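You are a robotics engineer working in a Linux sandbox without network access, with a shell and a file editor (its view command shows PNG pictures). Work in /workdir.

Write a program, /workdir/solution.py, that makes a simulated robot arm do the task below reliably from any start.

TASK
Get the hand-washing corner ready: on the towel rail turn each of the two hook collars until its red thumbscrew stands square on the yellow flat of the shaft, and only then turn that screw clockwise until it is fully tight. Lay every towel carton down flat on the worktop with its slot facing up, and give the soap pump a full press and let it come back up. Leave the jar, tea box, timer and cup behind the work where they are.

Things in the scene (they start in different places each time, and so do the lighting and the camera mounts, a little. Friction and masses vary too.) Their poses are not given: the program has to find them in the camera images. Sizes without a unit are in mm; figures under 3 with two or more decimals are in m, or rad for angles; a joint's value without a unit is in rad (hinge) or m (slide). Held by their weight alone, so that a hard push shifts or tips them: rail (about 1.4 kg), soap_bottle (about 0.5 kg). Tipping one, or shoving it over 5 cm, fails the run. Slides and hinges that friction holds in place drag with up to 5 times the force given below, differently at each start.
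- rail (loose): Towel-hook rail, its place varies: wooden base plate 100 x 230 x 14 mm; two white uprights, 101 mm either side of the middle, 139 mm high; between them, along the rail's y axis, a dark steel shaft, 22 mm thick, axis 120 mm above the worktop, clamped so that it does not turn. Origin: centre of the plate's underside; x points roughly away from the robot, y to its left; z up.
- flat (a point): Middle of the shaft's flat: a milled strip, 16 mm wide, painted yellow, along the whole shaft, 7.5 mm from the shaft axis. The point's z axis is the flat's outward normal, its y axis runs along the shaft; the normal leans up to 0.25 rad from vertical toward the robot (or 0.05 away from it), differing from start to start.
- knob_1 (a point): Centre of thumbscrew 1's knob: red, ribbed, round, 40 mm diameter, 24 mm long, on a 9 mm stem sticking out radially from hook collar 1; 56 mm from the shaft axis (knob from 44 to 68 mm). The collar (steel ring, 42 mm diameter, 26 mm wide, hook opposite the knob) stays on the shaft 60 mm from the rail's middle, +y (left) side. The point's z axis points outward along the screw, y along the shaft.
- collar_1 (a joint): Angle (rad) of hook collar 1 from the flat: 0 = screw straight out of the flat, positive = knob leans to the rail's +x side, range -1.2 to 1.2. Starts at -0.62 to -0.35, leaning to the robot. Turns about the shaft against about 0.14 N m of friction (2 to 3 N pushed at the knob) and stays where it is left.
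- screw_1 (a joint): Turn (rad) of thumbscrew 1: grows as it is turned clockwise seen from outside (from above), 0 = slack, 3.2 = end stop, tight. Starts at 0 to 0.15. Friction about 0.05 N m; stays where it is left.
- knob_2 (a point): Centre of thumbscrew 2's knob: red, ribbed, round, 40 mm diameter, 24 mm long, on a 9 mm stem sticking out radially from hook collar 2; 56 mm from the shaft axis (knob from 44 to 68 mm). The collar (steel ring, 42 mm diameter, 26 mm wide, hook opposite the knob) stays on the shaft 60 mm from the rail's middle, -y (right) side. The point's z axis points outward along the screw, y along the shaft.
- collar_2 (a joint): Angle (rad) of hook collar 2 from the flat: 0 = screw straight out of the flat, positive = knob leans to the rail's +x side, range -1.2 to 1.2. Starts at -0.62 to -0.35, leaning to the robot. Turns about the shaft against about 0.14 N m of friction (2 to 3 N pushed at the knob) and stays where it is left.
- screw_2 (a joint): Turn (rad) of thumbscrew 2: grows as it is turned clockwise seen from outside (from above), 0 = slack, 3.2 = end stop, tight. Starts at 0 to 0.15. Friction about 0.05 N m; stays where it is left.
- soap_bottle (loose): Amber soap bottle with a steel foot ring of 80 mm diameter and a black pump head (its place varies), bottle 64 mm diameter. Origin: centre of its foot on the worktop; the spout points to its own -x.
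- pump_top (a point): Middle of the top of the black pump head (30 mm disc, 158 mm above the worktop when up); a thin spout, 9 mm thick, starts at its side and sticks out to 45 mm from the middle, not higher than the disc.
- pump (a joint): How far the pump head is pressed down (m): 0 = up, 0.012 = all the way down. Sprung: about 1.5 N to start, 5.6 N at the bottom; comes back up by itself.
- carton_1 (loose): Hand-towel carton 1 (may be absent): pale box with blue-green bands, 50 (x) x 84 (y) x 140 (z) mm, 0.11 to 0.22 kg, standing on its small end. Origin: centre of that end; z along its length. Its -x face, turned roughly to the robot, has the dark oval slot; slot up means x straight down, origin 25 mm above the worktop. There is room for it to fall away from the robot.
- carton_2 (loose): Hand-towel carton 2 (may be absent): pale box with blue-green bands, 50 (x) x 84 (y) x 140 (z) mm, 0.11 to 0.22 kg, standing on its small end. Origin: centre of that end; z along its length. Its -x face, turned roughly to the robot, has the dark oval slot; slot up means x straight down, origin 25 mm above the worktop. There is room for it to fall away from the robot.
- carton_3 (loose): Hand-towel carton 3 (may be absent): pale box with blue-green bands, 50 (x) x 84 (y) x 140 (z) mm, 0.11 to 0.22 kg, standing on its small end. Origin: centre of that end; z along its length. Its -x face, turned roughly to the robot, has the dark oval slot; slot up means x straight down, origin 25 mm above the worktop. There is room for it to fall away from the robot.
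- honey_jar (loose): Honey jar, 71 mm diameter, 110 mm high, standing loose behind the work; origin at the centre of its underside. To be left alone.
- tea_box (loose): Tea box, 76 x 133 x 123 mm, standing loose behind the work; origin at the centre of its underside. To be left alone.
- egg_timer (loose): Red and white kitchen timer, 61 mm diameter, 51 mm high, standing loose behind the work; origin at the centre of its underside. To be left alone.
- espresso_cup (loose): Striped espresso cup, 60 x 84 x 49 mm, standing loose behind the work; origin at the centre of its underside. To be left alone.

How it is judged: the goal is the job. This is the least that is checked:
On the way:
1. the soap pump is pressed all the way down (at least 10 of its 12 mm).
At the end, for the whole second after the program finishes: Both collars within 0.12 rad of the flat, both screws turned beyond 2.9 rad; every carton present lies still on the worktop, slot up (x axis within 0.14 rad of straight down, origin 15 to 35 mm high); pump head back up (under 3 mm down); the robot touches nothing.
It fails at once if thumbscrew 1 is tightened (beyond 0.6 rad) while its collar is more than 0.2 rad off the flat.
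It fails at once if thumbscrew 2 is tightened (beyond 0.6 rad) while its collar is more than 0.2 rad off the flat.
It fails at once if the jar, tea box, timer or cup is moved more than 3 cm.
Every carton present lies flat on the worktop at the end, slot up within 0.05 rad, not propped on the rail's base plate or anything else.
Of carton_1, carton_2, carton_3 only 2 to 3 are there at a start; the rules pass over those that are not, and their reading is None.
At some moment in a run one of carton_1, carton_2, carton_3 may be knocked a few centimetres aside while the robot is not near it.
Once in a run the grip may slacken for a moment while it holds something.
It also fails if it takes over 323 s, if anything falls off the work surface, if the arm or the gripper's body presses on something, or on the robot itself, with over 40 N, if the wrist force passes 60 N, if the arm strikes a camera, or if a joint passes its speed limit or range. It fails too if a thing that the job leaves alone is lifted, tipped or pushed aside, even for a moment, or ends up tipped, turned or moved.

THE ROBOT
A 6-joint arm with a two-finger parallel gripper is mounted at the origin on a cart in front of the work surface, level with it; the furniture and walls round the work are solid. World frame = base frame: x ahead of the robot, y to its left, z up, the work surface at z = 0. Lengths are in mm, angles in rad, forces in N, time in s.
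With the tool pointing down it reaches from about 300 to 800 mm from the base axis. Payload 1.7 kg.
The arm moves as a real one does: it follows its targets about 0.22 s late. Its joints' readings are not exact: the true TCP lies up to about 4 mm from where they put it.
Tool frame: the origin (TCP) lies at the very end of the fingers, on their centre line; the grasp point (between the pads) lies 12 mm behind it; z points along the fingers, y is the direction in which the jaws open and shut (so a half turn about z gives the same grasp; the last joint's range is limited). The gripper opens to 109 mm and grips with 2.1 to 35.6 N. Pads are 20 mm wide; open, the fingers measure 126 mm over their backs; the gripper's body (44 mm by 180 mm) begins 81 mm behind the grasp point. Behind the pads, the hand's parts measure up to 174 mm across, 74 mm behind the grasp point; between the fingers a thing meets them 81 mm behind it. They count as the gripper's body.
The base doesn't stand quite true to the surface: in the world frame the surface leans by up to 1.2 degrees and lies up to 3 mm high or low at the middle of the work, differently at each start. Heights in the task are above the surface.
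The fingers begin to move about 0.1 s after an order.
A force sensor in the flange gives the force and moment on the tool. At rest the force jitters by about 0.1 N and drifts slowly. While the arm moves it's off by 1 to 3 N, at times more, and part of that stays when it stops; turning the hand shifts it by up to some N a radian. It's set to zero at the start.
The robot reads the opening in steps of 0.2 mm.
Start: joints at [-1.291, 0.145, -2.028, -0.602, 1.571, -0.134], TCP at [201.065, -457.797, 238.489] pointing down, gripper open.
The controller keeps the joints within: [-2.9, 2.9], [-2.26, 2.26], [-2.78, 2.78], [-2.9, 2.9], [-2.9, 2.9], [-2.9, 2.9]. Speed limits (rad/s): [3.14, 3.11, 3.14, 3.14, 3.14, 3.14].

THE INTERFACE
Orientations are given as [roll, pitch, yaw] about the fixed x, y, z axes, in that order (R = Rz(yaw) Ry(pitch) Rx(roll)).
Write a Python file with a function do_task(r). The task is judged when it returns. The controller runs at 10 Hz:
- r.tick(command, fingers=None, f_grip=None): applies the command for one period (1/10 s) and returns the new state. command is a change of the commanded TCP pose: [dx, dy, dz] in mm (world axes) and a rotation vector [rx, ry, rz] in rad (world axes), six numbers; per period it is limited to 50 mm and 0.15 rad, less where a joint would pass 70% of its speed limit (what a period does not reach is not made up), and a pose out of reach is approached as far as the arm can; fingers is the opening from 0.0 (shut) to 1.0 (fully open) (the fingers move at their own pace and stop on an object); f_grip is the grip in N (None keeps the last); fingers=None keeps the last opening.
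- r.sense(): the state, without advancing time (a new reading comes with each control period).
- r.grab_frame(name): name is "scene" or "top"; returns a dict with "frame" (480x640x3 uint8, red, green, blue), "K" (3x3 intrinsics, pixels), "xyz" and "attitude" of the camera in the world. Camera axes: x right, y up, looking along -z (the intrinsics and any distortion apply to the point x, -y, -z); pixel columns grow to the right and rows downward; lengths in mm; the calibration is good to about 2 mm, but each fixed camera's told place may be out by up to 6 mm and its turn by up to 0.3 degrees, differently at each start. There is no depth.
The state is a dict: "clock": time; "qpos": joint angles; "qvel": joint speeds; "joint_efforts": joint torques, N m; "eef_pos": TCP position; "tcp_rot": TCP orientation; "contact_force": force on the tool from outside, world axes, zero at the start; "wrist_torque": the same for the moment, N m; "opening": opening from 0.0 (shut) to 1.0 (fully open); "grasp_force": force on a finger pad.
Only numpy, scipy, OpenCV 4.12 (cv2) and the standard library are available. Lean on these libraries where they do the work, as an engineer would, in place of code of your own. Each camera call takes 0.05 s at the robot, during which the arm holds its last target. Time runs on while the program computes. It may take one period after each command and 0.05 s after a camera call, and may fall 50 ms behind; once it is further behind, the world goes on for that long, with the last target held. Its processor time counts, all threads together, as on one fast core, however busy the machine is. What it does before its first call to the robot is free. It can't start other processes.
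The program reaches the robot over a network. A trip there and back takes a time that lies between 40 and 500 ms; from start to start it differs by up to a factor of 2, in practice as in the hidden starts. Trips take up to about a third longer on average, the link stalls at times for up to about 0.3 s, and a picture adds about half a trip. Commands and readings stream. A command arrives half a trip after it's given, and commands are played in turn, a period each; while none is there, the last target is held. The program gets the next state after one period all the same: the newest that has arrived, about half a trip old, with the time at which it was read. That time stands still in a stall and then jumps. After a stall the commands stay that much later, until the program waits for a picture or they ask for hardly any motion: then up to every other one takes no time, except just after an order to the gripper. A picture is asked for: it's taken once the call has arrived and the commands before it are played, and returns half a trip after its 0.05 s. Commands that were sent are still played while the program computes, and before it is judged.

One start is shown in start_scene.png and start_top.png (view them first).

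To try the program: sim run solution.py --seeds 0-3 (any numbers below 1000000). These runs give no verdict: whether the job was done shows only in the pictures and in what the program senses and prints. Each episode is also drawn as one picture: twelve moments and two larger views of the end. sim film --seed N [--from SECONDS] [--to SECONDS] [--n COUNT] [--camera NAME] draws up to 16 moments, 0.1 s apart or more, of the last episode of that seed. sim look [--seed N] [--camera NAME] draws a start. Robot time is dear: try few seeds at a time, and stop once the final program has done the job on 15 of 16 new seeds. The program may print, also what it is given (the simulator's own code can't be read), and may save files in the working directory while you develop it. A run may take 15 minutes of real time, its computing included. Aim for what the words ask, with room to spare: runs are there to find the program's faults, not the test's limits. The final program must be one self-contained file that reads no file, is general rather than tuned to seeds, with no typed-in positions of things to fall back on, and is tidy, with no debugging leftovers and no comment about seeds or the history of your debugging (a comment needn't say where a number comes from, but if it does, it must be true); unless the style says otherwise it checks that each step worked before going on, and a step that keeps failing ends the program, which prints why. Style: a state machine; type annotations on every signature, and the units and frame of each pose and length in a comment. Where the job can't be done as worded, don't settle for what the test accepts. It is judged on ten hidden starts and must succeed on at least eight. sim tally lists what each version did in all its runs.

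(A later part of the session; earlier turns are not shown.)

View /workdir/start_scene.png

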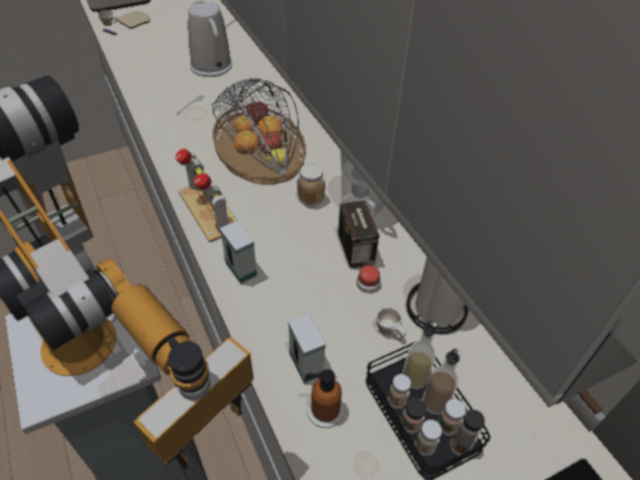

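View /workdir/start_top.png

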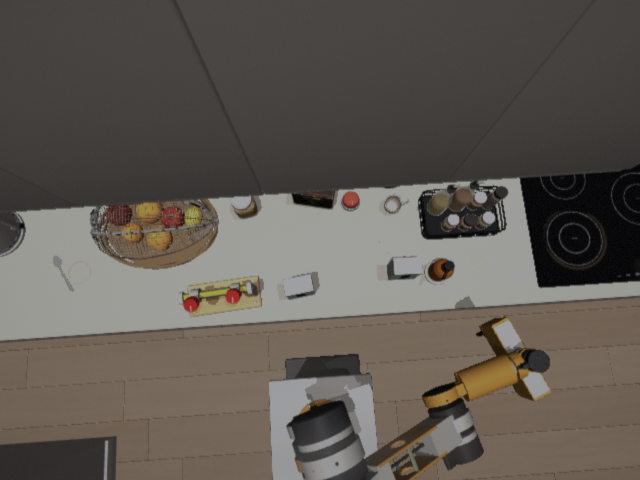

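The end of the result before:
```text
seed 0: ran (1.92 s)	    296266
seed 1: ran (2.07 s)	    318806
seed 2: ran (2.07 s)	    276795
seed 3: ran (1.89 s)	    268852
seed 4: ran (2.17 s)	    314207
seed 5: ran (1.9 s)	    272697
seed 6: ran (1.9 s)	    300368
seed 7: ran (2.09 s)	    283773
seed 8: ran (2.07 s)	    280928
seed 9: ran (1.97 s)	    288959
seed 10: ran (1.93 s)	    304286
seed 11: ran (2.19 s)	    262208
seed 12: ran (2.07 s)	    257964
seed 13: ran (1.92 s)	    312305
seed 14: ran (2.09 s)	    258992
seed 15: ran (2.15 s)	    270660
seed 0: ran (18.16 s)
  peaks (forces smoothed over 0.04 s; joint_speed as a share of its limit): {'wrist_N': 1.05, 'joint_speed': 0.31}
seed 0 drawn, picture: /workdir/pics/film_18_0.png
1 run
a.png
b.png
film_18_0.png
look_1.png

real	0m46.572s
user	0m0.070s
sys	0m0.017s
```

```bash
cd /workdir; cat > dev/common.py <<'E'
import pickle,re,numpy as np,cv2
def load(seed):
    for l in open('/workdir/dev/seedmap'):
        m=re.match(r'seed (\d+).*\s(\d+)\s*$',l)
        if m and int(m[1])==seed: return pickle.load(open(f'/workdir/data/g{m[2]}.pkl','rb'))
E
cd dev; python3 -c "
from common import *
T=[load(i)['top']['frame'][170:340,120:520,::-1] for i in range(16)]
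cv2.imwrite('../pics/a.png',cv2.resize(np.vstack([np.hstack(T[i:i+2]) for i in range(0,16,2)]),None,fx=1.5,fy=1.5,interpolation=cv2.INTER_CUBIC))
T=[load(i)['scene']['frame'][110:480,130:450,::-1] for i in range(16)]
cv2.imwrite('../pics/b.png',cv2.resize(np.vstack([np.hstack(T[i:i+4]) for i in range(0,16,4)]),None,fx=1.3,fy=1.3,interpolation=cv2.INTER_CUBIC))
"
```

View /workdir/pics/a.png

View /workdir/pics/b.png

View /workdir/pics/film_18_0.png

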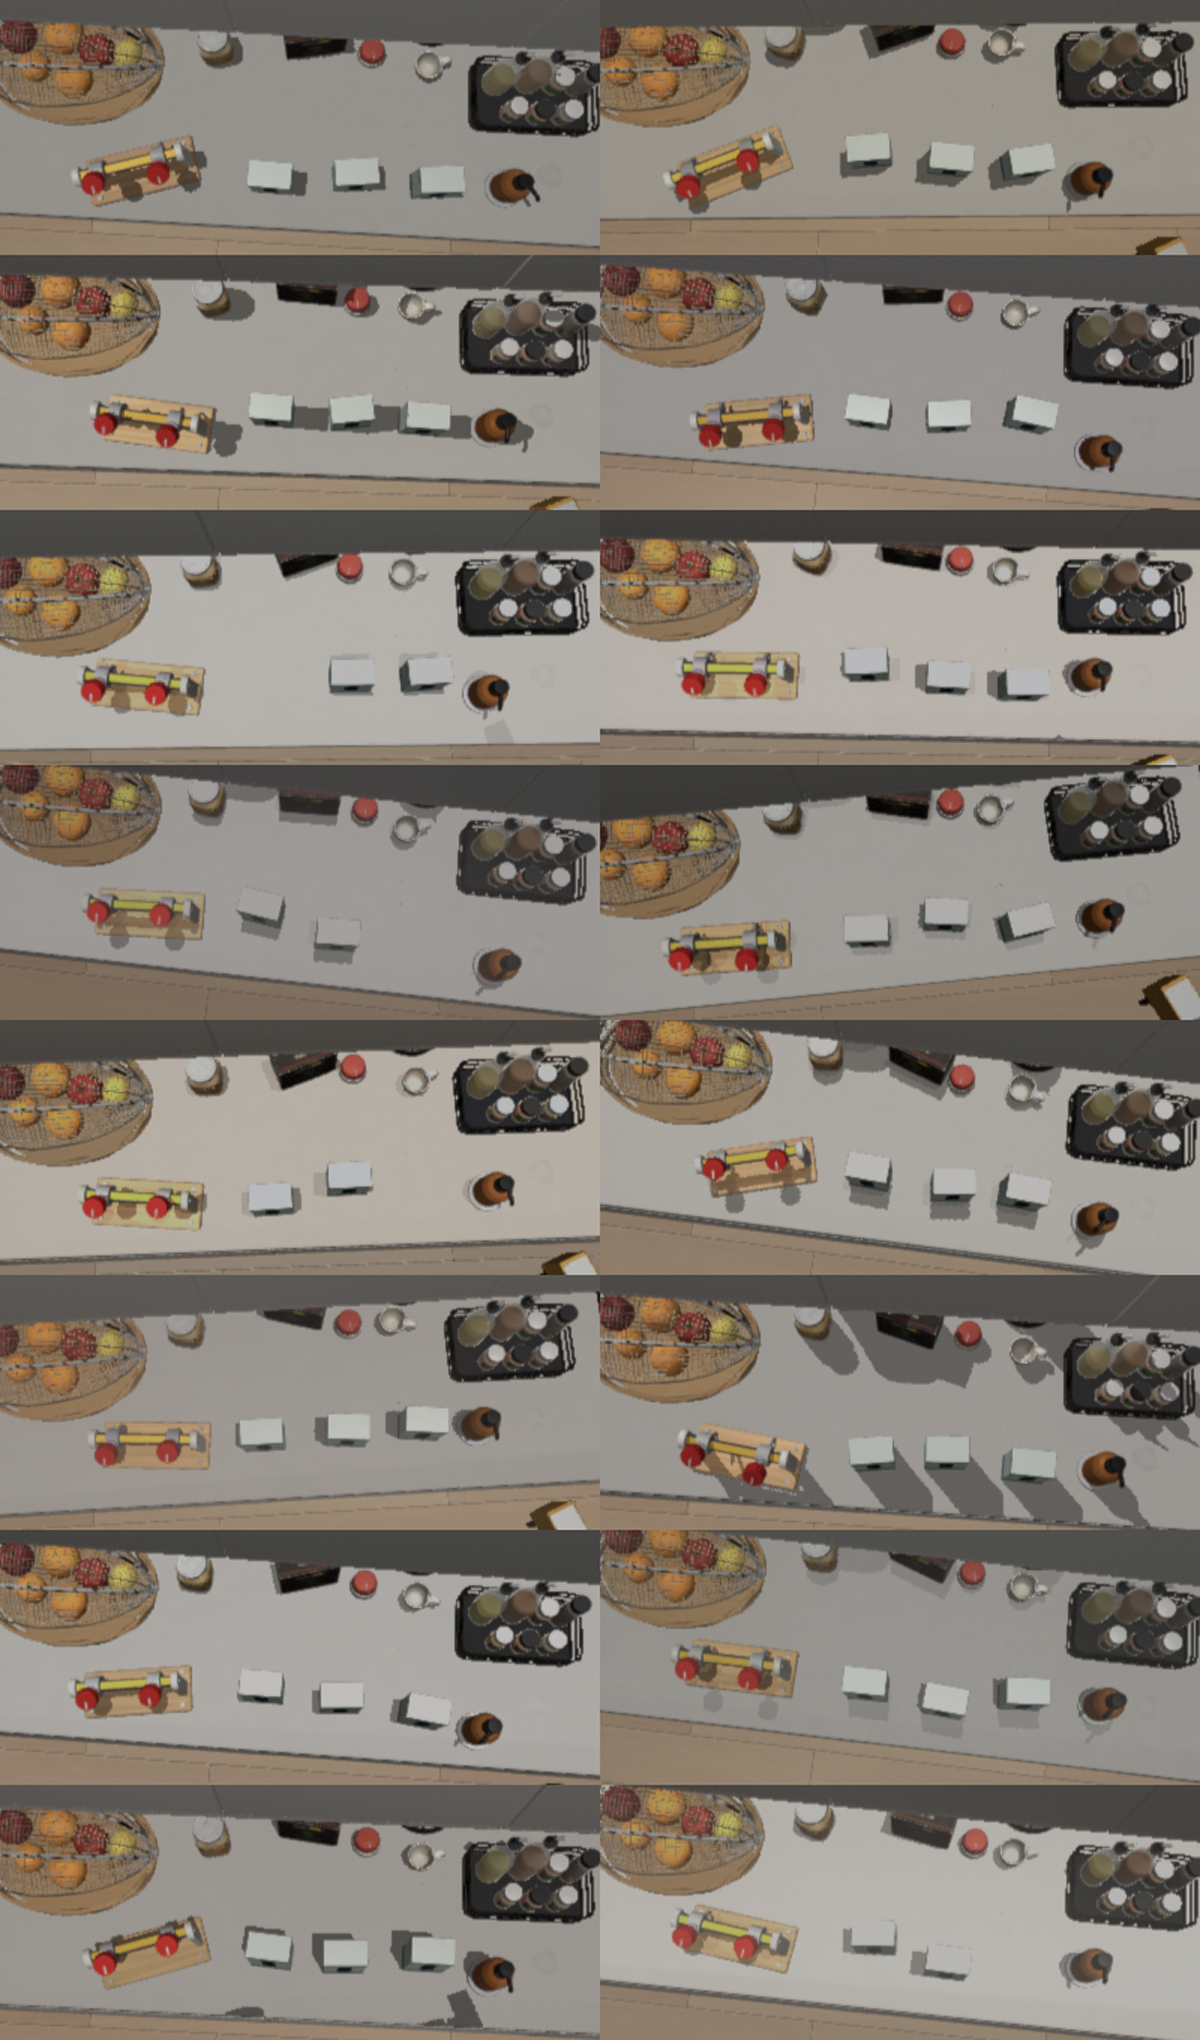

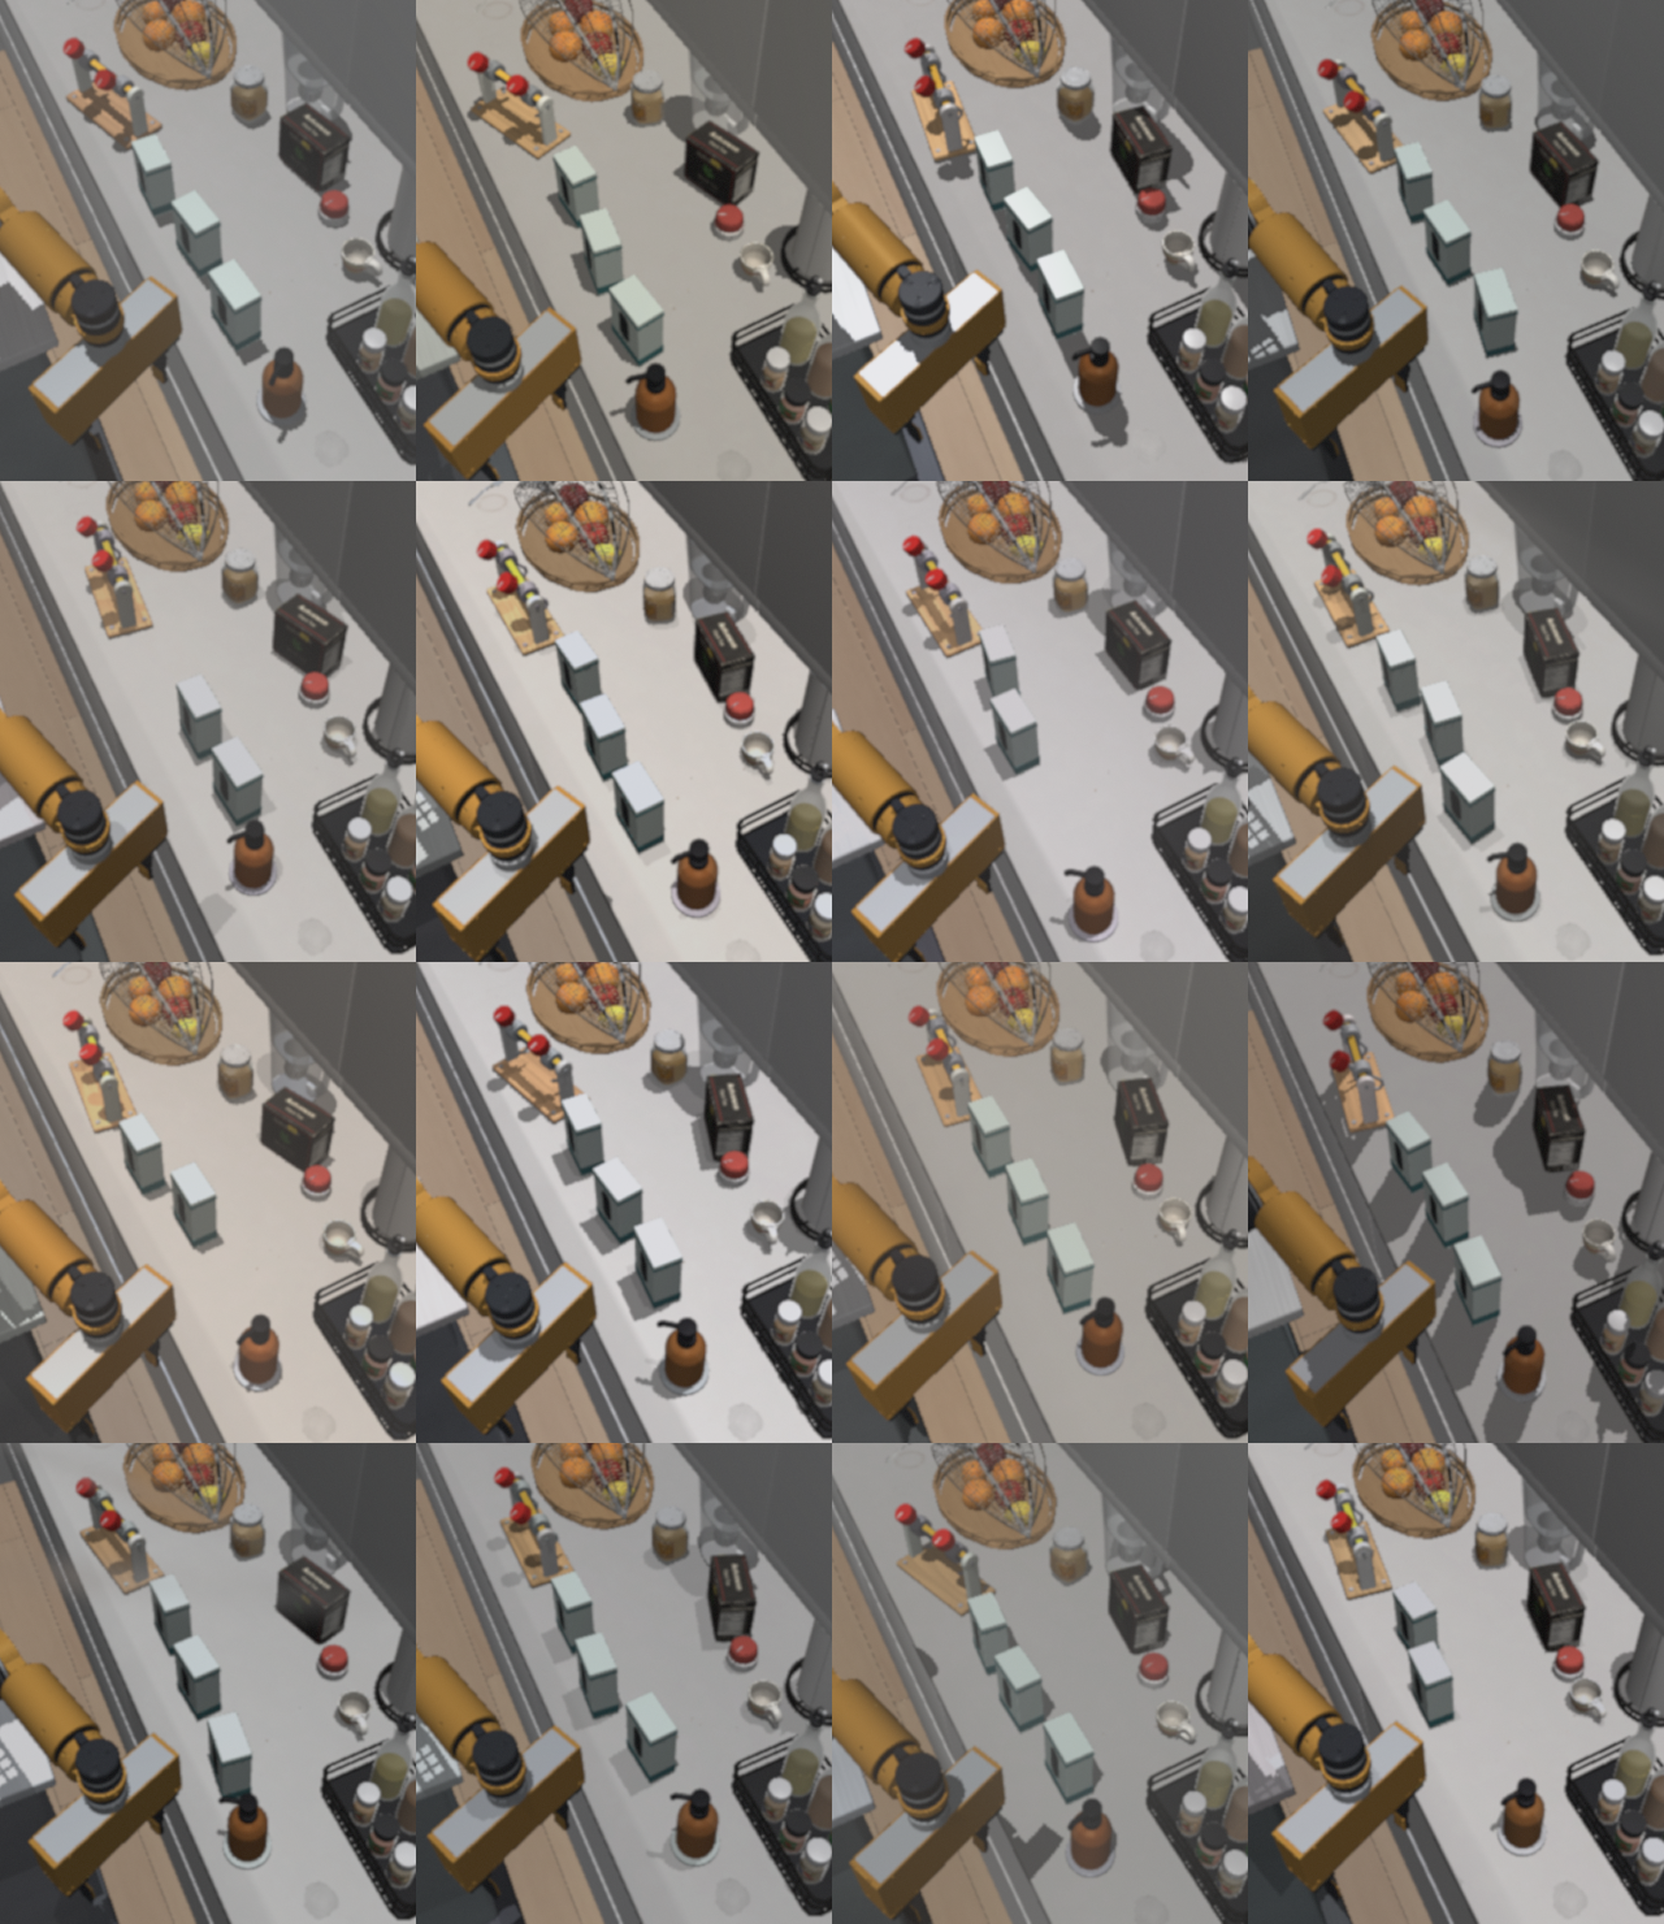

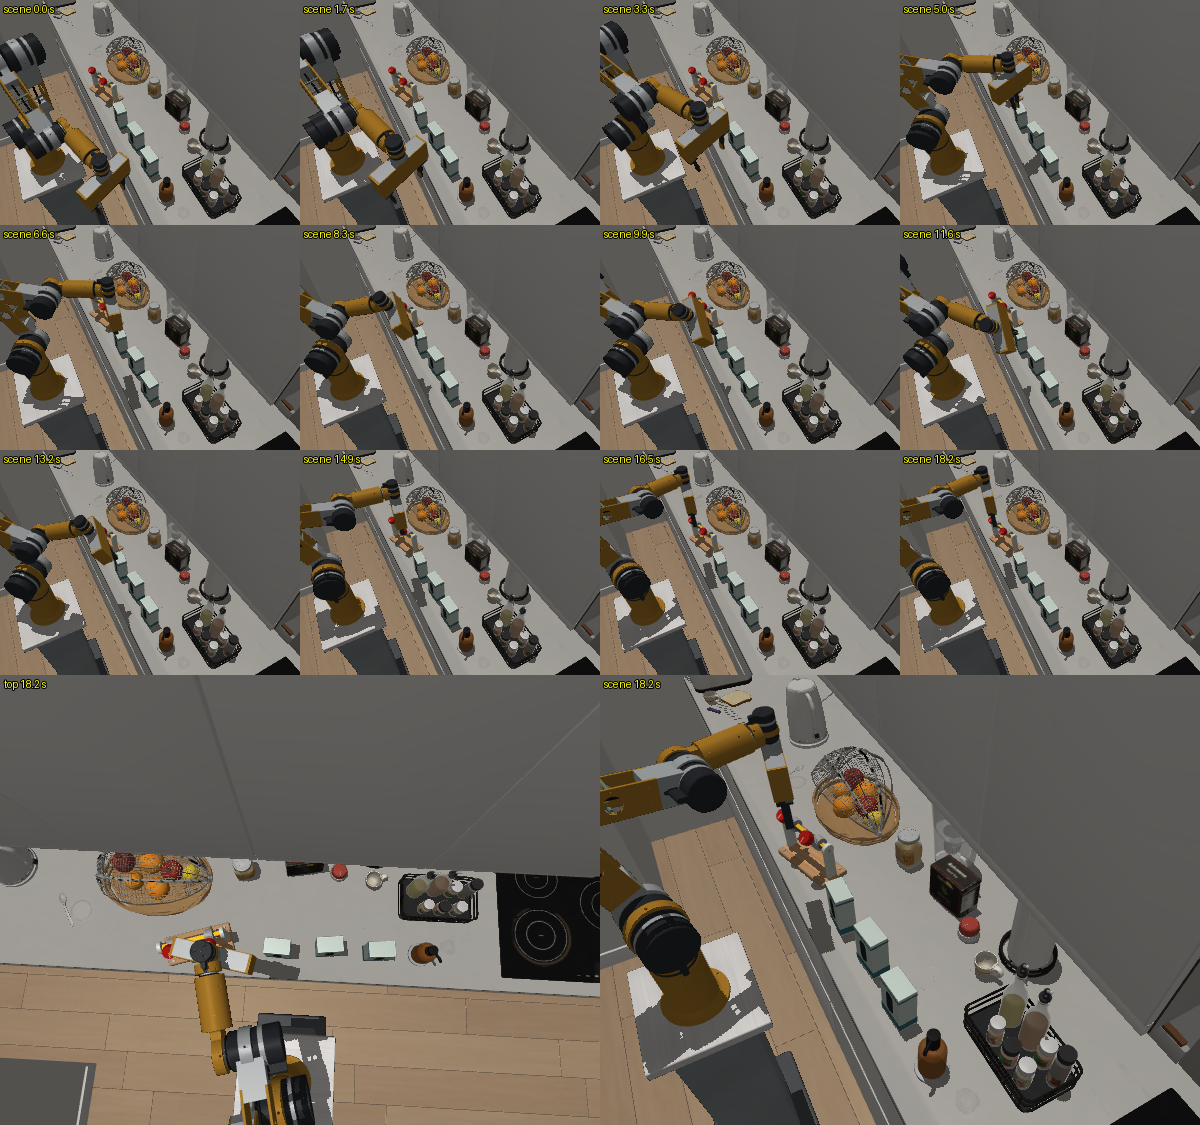

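```bash
cd /workdir/dev; cat > fitkin.py <<'E'
import pickle,numpy as np
from scipy.spatial.transform import Rotation as Ro
from scipy.optimize import least_squares
np.set_printoptions(precision=3,suppress=True,linewidth=170)
L,F=pickle.load(open('kin.pkl','rb'))
for i,(c,s) in enumerate(L):
    if i<60 or i%10==0: print(i,round(s['clock'],2),s['eef_pos'],s['qpos'],s['contact_force'],s['wrist_torque'],round(s['opening'],3))
Q=np.array([s['qpos'] for c,s in L]);P=np.array([s['eef_pos'] for c,s in L]);R=Ro.from_euler('xyz',[s['tcp_rot'] for c,s in L])
def fk(x,Q):
    w=x[:18].reshape(6,3);w=w/np.linalg.norm(w,axis=1)[:,None];a=x[18:36].reshape(6,3)
    p=np.tile(x[36:39],(len(Q),1));r=Ro.from_rotvec(x[39:42])
    for j in range(5,-1,-1):
        e=Ro.from_rotvec(Q[:,j,None]*w[j]);p=e.apply(p-a[j])+a[j];r=e*r
    return p,r
def res(x):
    p,r=fk(x,Q);w=x[:18].reshape(6,3)
    return np.r_[(p-P).ravel(),300*(r*R.inv()).as_rotvec().ravel(),np.linalg.norm(w,axis=1)-1,1e-4*x[18:36]]
best=None
rng=np.random.default_rng(0)
for t in range(12):
    x=np.r_[0,0,1,0,rng.choice([-1,1]),0,0,rng.choice([-1,1]),0,rng.normal(size=9),rng.normal(size=21)*100,rng.normal(size=3)]
    o=least_squares(res,x,max_nfev=80,x_scale='jac')
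    if best is None or o.cost<best.cost:best=o
    if o.cost<1:break
x=best.x;print(best.cost);print(x[:18].reshape(6,3),x[18:36].reshape(6,3),x[36:39],Ro.from_rotvec(x[39:]).as_matrix(),sep='\n')
E
python3 fitkin.py
```

```text
0 0.01 [ 200.938 -457.341  237.656] [-1.291  0.146 -2.029 -0.602  1.571 -0.134] [-0.33  -0.03   0.056] [-0.001  0.002 -0.003] 1.0
1 0.12 [ 200.93  -457.332  237.661] [-1.291  0.146 -2.029 -0.602  1.571 -0.134] [ 0.09  -0.102  0.112] [ 0.007 -0.008 -0.002] 1.0
2 0.22 [ 200.942 -457.341  237.654] [-1.291  0.146 -2.029 -0.602  1.571 -0.134] [-0.06   0.065  0.002] [-0.005 -0.001 -0.   ] 1.0
3 0.31 [ 200.944 -457.346  237.659] [-1.291  0.146 -2.029 -0.602  1.571 -0.134] [ 0.112 -0.158 -0.083] [ 0.007 -0.003 -0.003] 1.0
4 0.42 [ 200.924 -457.347  237.652] [-1.291  0.146 -2.029 -0.602  1.571 -0.134] [-0.244 -0.059 -0.057] [-0.003  0.007 -0.006] 1.0
5 0.53 [ 200.932 -457.35   237.649] [-1.291  0.146 -2.029 -0.602  1.571 -0.134] [-0.055 -0.099 -0.196] [-0.008 -0.002 -0.   ] 1.0
6 0.63 [ 200.935 -457.341  237.649] [-1.291  0.146 -2.029 -0.602  1.571 -0.134] [-0.036 -0.103 -0.165] [ 0.004 -0.002  0.012] 1.0
7 0.72 [ 200.948 -457.351  237.686] [-1.291  0.146 -2.029 -0.602  1.571 -0.134] [0.    0.032 0.075] [0.001 0.006 0.009] 1.0
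8 0.8 [ 200.724 -456.59   238.332] [-1.291  0.143 -2.025 -0.592  1.571 -0.134] [-0.499  0.617 -0.799] [0.021 0.009 0.003] 1.0
9 0.93 [ 200.942 -457.348  249.252] [-1.291  0.127 -2.003 -0.554  1.571 -0.134] [-0.487 -0.082 -1.766] [-0.016  0.012  0.001] 1.0
10 1.02 [ 201.107 -457.92   258.934] [-1.291  0.112 -1.983 -0.524  1.571 -0.134] [ 1.332  0.782 -0.729] [ 0.019 -0.005 -0.002] 1.0
11 1.11 [ 201.113 -457.966  267.112] [-1.291  0.1   -1.966 -0.494  1.571 -0.134] [-0.016  0.582 -1.569] [0.006 0.021 0.008] 1.0
12 1.2 [ 201.108 -457.978  276.071] [-1.291  0.088 -1.945 -0.461  1.571 -0.134] [ 0.618  0.954 -1.314] [0.022 0.004 0.   ] 1.0
13 1.3 [ 201.135 -458.006  285.988] [-1.291  0.075 -1.921 -0.425  1.571 -0.134] [-1.131  0.091 -0.617] [0.019 0.032 0.006] 1.0
14 1.41 [ 201.134 -458.023  296.797] [-1.291  0.063 -1.894 -0.386  1.571 -0.134] [-0.051  1.278 -1.037] [0.025 0.02  0.007] 1.0
15 1.5 [ 201.14  -458.024  305.951] [-1.291  0.053 -1.871 -0.353  1.571 -0.134] [-0.276  1.289 -0.904] [0.035 0.032 0.012] 1.0
16 1.63 [ 201.113 -458.048  319.295] [-1.291  0.041 -1.836 -0.305  1.571 -0.134] [ 0.037 -0.148 -0.109] [-0.004  0.01   0.011] 1.0
17 1.73 [ 201.185 -458.226  328.968] [-1.291  0.033 -1.81  -0.273  1.571 -0.134] [ 0.428  0.596 -0.849] [0.016 0.006 0.005] 1.0
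18 1.8 [ 201.21 -458.31  333.5 ] [-1.291  0.029 -1.798 -0.259  1.571 -0.134] [-0.191 -0.086 -0.474] [-0.007  0.017  0.005] 1.0
19 1.93 [ 201.098 -457.907  336.653] [-1.291  0.027 -1.789 -0.245  1.571 -0.134] [ 0.7    0.472 -1.238] [0.011 0.009 0.009] 1.0
20 2.02 [ 201.049 -457.718  337.206] [-1.291  0.026 -1.786 -0.241  1.571 -0.134] [-0.113  0.831 -1.033] [0.026 0.013 0.014] 1.0
21 2.1 [ 201.033 -457.694  337.537] [-1.291  0.026 -1.785 -0.239  1.571 -0.134] [-0.206  0.513 -1.473] [0.02  0.031 0.008] 1.0
22 2.22 [ 201.042 -457.731  337.986] [-1.291  0.026 -1.784 -0.238  1.571 -0.134] [-0.556  0.759 -1.645] [0.023 0.038 0.004] 1.0
23 2.32 [ 201.04  -457.755  338.192] [-1.291  0.025 -1.784 -0.238  1.571 -0.134] [-0.516  0.885 -1.379] [0.03  0.036 0.011] 1.0
24 2.42 [ 201.049 -457.774  338.327] [-1.291  0.025 -1.783 -0.238  1.571 -0.134] [-0.655  0.548 -1.973] [0.021 0.034 0.011] 1.0
25 2.48 [ 201.063 -457.779  338.383] [-1.291  0.025 -1.783 -0.238  1.571 -0.134] [-0.648  0.486 -1.549] [0.011 0.038 0.01 ] 1.0
26 2.62 [ 201.053 -457.778  338.436] [-1.291  0.025 -1.783 -0.238  1.571 -0.134] [-0.306  0.623 -1.614] [0.029 0.032 0.008] 1.0
27 2.72 [ 201.056 -457.745  338.565] [-1.291  0.025 -1.783 -0.238  1.571 -0.134] [-0.485  0.907 -2.242] [0.005 0.037 0.01 ] 1.0
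28 2.78 [ 202.248 -456.339  340.165] [-1.288  0.02  -1.785 -0.238  1.571 -0.129] [-0.208 -0.63  -1.447] [-0.065  0.069  0.008] 1.0
29 2.93 [ 212.499 -436.249  340.109] [-1.256 -0.019 -1.824 -0.238  1.571 -0.096] [ 0.197  0.259 -0.022] [-0.016  0.003  0.003] 1.0
30 3.0 [ 218.779 -423.8    340.25 ] [-1.235 -0.042 -1.846 -0.236  1.571 -0.077] [-0.677 -1.708 -0.384] [-0.011  0.018 -0.007] 1.0
31 3.12 [ 231.087 -400.02   341.042] [-1.192 -0.086 -1.885 -0.232  1.571 -0.035] [-0.461 -0.688 -1.102] [-0.037  0.038 -0.003] 1.0
32 3.21 [ 239.362 -383.639  341.135] [-1.161 -0.115 -1.909 -0.229  1.571 -0.004] [-0.692 -0.871 -0.6  ] [-0.002  0.026  0.003] 1.0
33 3.33 [ 251.015 -360.477  341.163] [-1.115 -0.152 -1.941 -0.223  1.571  0.042] [ 0.348 -1.119 -0.728] [-0.001  0.02   0.001] 1.0
34 3.42 [ 261.023 -340.53   341.145] [-1.073 -0.183 -1.965 -0.217  1.571  0.084] [-0.873 -0.639 -0.118] [-0.022  0.03  -0.011] 1.0
35 3.52 [ 271.034 -320.556  341.129] [-1.029 -0.21  -1.986 -0.21   1.571  0.128] [ 0.186  0.142 -1.062] [0.011 0.026 0.006] 1.0
36 3.62 [ 280.221 -302.235  341.122] [-0.986 -0.233 -2.002 -0.204  1.571  0.171] [-0.868 -0.916 -1.357] [-0.033  0.024 -0.008] 1.0
37 3.7 [ 288.563 -285.571  341.093] [-0.946 -0.252 -2.016 -0.198  1.571  0.212] [-0.326 -0.504 -0.204] [ 0.003  0.022 -0.001] 1.0
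38 3.83 [ 301.889 -258.942  341.088] [-0.878 -0.278 -2.033 -0.19   1.571  0.279] [-0.351 -0.6    0.288] [ 0.001  0.031 -0.006] 1.0
39 3.92 [ 310.225 -242.284  341.054] [-0.834 -0.29  -2.041 -0.186  1.571  0.324] [-0.503  0.437 -1.262] [0.027 0.029 0.006] 1.0
40 4.03 [ 321.88  -218.991  341.041] [-0.77  -0.304 -2.05  -0.181  1.571  0.387] [-1.326  0.018  0.198] [-0.002  0.036 -0.002] 1.0
41 4.12 [ 331.035 -200.667  341.025] [-0.718 -0.311 -2.054 -0.179  1.571  0.439] [-0.302 -1.574 -0.536] [-0.018  0.018  0.001] 1.0
42 4.22 [ 341.031 -180.696  341.039] [-0.661 -0.314 -2.057 -0.177  1.571  0.496] [ 0.19  -1.353  0.198] [-0.01  -0.002 -0.007] 1.0
43 4.3 [ 348.426 -165.75   341.042] [-0.618 -0.315 -2.057 -0.177  1.571  0.539] [ 0.309 -0.137 -0.921] [ 0.022  0.007 -0.001] 1.0
44 4.42 [ 356.684 -147.122  341.031] [-0.565 -0.315 -2.057 -0.177  1.571  0.587] [-0.186  0.876 -0.204] [ 0.063 -0.024  0.009] 0.911
45 4.53 [ 359.084 -141.171  341.029] [-0.549 -0.315 -2.057 -0.177  1.571  0.605] [-0.341  0.216  0.158] [ 0.003  0.014 -0.001] 0.773
46 4.62 [ 359.872 -139.236  340.829] [-0.543 -0.314 -2.057 -0.177  1.571  0.613] [-0.997 -0.338 -0.247] [0.011 0.033 0.008] 0.63
47 4.72 [ 360.281 -138.631  339.956] [-0.541 -0.312 -2.057 -0.177  1.571  0.616] [-0.524  0.147 -0.179] [0.009 0.03  0.007] 0.485
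48 4.79 [ 360.465 -138.424  339.393] [-0.541 -0.31  -2.057 -0.177  1.571  0.617] [-0.895 -0.26  -0.515] [ 0.007  0.029 -0.   ] 0.39
49 4.93 [ 360.707 -138.115  338.735] [-0.54  -0.309 -2.057 -0.177  1.571  0.618] [-0.439  0.382 -0.515] [ 0.007  0.033 -0.004] 0.184
50 5.03 [ 360.803 -137.945  338.6  ] [-0.539 -0.308 -2.057 -0.177  1.571  0.619] [-0.733 -0.089 -0.496] [-0.008  0.034  0.002] 0.046
51 5.11 [ 360.856 -137.856  338.519] [-0.539 -0.308 -2.057 -0.177  1.571  0.619] [-0.957 -0.306 -0.118] [-0.005  0.037  0.002] 0.01
52 5.22 [ 360.882 -137.785  338.456] [-0.539 -0.308 -2.057 -0.177  1.571  0.619] [-0.929 -0.462  0.11 ] [-0.005  0.04   0.001] 0.005
53 5.29 [ 360.909 -137.748  338.449] [-0.538 -0.308 -2.057 -0.177  1.571  0.619] [-0.975 -0.349  0.067] [-0.014  0.039 -0.002] 0.005
54 5.43 [ 360.927 -137.719  338.429] [-0.538 -0.308 -2.057 -0.177  1.571  0.574] [-0.666 -0.778 -0.37 ] [-0.027  0.021 -0.007] 0.005
55 5.53 [ 360.912 -137.732  338.419] [-0.538 -0.308 -2.057 -0.177  1.571  0.51 ] [-1.074 -0.697  0.506] [-0.006  0.04  -0.009] 0.005
56 5.62 [ 360.916 -137.736  338.426] [-0.538 -0.308 -2.057 -0.177  1.571  0.423] [-1.711  0.416 -0.64 ] [0.01  0.059 0.002] 0.005
57 5.72 [ 360.926 -137.731  338.424] [-0.538 -0.308 -2.057 -0.177  1.571  0.329] [-1.112 -0.565  1.052] [0.009 0.051 0.006] 0.005
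58 5.83 [ 360.922 -137.729  338.424] [-0.538 -0.308 -2.057 -0.177  1.571  0.223] [-2.301 -0.066 -0.513] [0.015 0.097 0.019] 0.005
59 5.92 [ 360.922 -137.725  338.423] [-0.538 -0.308 -2.057 -0.177  1.571  0.14 ] [-2.777 -1.255  0.093] [-0.032  0.119  0.013] 0.005
60 6.02 [ 360.919 -137.722  338.41 ] [-0.538 -0.308 -2.057 -0.177  1.571  0.041] [-4.291  0.162  0.016] [-0.002  0.147  0.017] 0.005
70 7.03 [ 360.921 -137.716  338.423] [-0.538 -0.308 -2.057 -0.177  1.571 -0.381] [-6.195 -1.584 -0.371] [-0.043  0.229  0.052] 0.005
80 8.03 [ 361.965 -136.354  335.636] [-0.639 -0.437 -2.338 -0.564  1.749 -0.465] [-4.938 -1.733 -1.41 ] [-0.053  0.339  0.022] 0.005
90 9.02 [ 361.132 -137.71   338.394] [-0.731 -0.482 -2.523 -0.855  1.897 -0.51 ] [-5.031 -1.529 -2.339] [-0.067  0.487  0.007] 0.005
100 10.03 [ 360.55  -137.145  338.739] [-0.865 -0.48  -2.376 -0.47   2.128 -0.595] [-5.551  0.237 -2.437] [-0.183  0.467  0.094] 0.005
110 11.02 [ 361.064 -137.682  338.514] [-0.937 -0.421 -2.249 -0.187  2.259 -0.676] [-4.895 -0.427  0.119] [-0.256  0.381  0.095] 0.005
120 12.62 [ 361.284 -140.056  337.816] [-0.837 -0.478 -2.406 -0.562  2.072 -0.571] [-5.255 -1.175 -0.993] [-0.169  0.455  0.053] 0.005
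130 13.62 [ 360.988 -139.338  338.536] [-0.614 -0.41  -2.256 -0.45   1.693 -0.444] [-5.714 -2.471 -2.068] [-0.095  0.314  0.026] 0.005
140 14.62 [364.387 -25.449 340.143] [-0.255 -0.378 -2.094 -0.149  1.573 -0.095] [-6.096 -2.33  -0.495] [-0.068  0.207  0.041] 0.005
150 15.62 [360.376 156.37  336.819] [ 0.238 -0.283 -2.043 -0.182  1.572  0.394] [-4.175 -1.699  0.492] [-0.046  0.158  0.022] 0.207
160 16.6 [361.045 162.186 338.461] [ 0.253 -0.279 -2.039 -0.189  1.571  0.41 ] [-6.067 -1.601 -0.065] [-0.045  0.208  0.051] 1.0
0.012982014309762
[[ 0.  0.  1.]
 [-0.  1.  0.]
 [ 0. -1. -0.]
 [-0.  1.  0.]
 [-0. -0.  1.]
 [-0. -1. -0.]]
[[  -0.       0.      -0.005]
 [   0.      -0.004  270.63 ]
 [   0.       0.001  631.46 ]
 [   0.       0.017  922.31 ]
 [   0.      66.82     0.003]
 [  -0.      -0.011 1126.06 ]]
[  -0.   -157.59 1126.06]
[[-0. -1. -0.]
 [-0.  0. -1.]
 [ 1. -0. -0.]]
```

```bash
cd /workdir/dev; cat >> common.py <<'E'
from scipy.spatial.transform import Rotation as Ro
np.set_printoptions(precision=3,suppress=True,linewidth=170)
def proj(f,P):
    R=Ro.from_euler('xyz',f['attitude']).as_matrix();c=((np.asarray(P,float)-f['xyz'])@R)*[1,-1,-1]
    u=c@f['K'].T;return u[...,:2]/u[...,2:]
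def ortho(f,z,x0=200,x1=850,y0=-600,y1=550,s=1):
    X,Y=np.meshgrid(np.arange(x1,x0,-s),np.arange(y1,y0,-s),indexing='ij')
    u=proj(f,np.dstack([X,Y,X*0+z])).astype(np.float32)
    im=cv2.remap(f['frame'][...,::-1],u[...,0],u[...,1],cv2.INTER_CUBIC)
    for x in range(x0,x1,100):
        r=int((x1-x)/s);cv2.line(im,(0,r),(2000,r),(0,255,0),1);cv2.putText(im,str(x),(0,r),0,.4,(0,0,255))
    for y in range(-500,y1,100):
        c=int((y1-y)/s);cv2.line(im,(c,0),(c,20),(0,255,0),1);cv2.putText(im,str(y),(c,30),0,.4,(0,0,255))
    return im
E
python3 -c "
from common import *
d=load(0)
cv2.imwrite('../pics/a.png',np.vstack([ortho(d['top'],0),ortho(d['scene'],0)]))
T=[]
for i in (0,4,5,6,11,13):
    d=load(i);r=[]
    for n in ('top','scene'):
        u=proj(d[n],[385,290,110]).astype(int);r.append(cv2.resize(d[n]['frame'][u[1]-40:u[1]+40,u[0]-55:u[0]+55,::-1],None,fx=4,fy=4,interpolation=cv2.INTER_NEAREST))
    T.append(np.hstack(r))
cv2.imwrite('../pics/b.png',np.vstack([np.hstack(T[i:i+2]) for i in (0,2,4)]))
# cupboard lower front edge
f=load(0)['scene']
def ray(f,u):
    R=Ro.from_euler('xyz',f['attitude']).as_matrix();return R@(np.linalg.solve(f['K'],[*u,1])*[1,-1,-1])
for n,u in (('scene',(400,205)),('scene',(345,130)),('top',(330,194))):
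    f=load(0)[n];d=ray(f,u);print(n,[(f['xyz']+d*(z-f['xyz'][2])/d[2]).round() for z in (400,450,500,550)])
"
```

View /workdir/pics/a.png

View /workdir/pics/b.png

```text
scene [array([ 634., -278.,  400.]), array([ 602., -320.,  450.]), array([ 569., -362.,  500.]), array([ 537., -403.,  550.])]
scene [array([658., -26., 400.]), array([624., -85., 450.]), array([ 590., -144.,  500.]), array([ 556., -203.,  550.])]
top [array([627., -32., 400.]), array([611., -33., 450.]), array([595., -34., 500.]), array([578., -34., 550.])]
```

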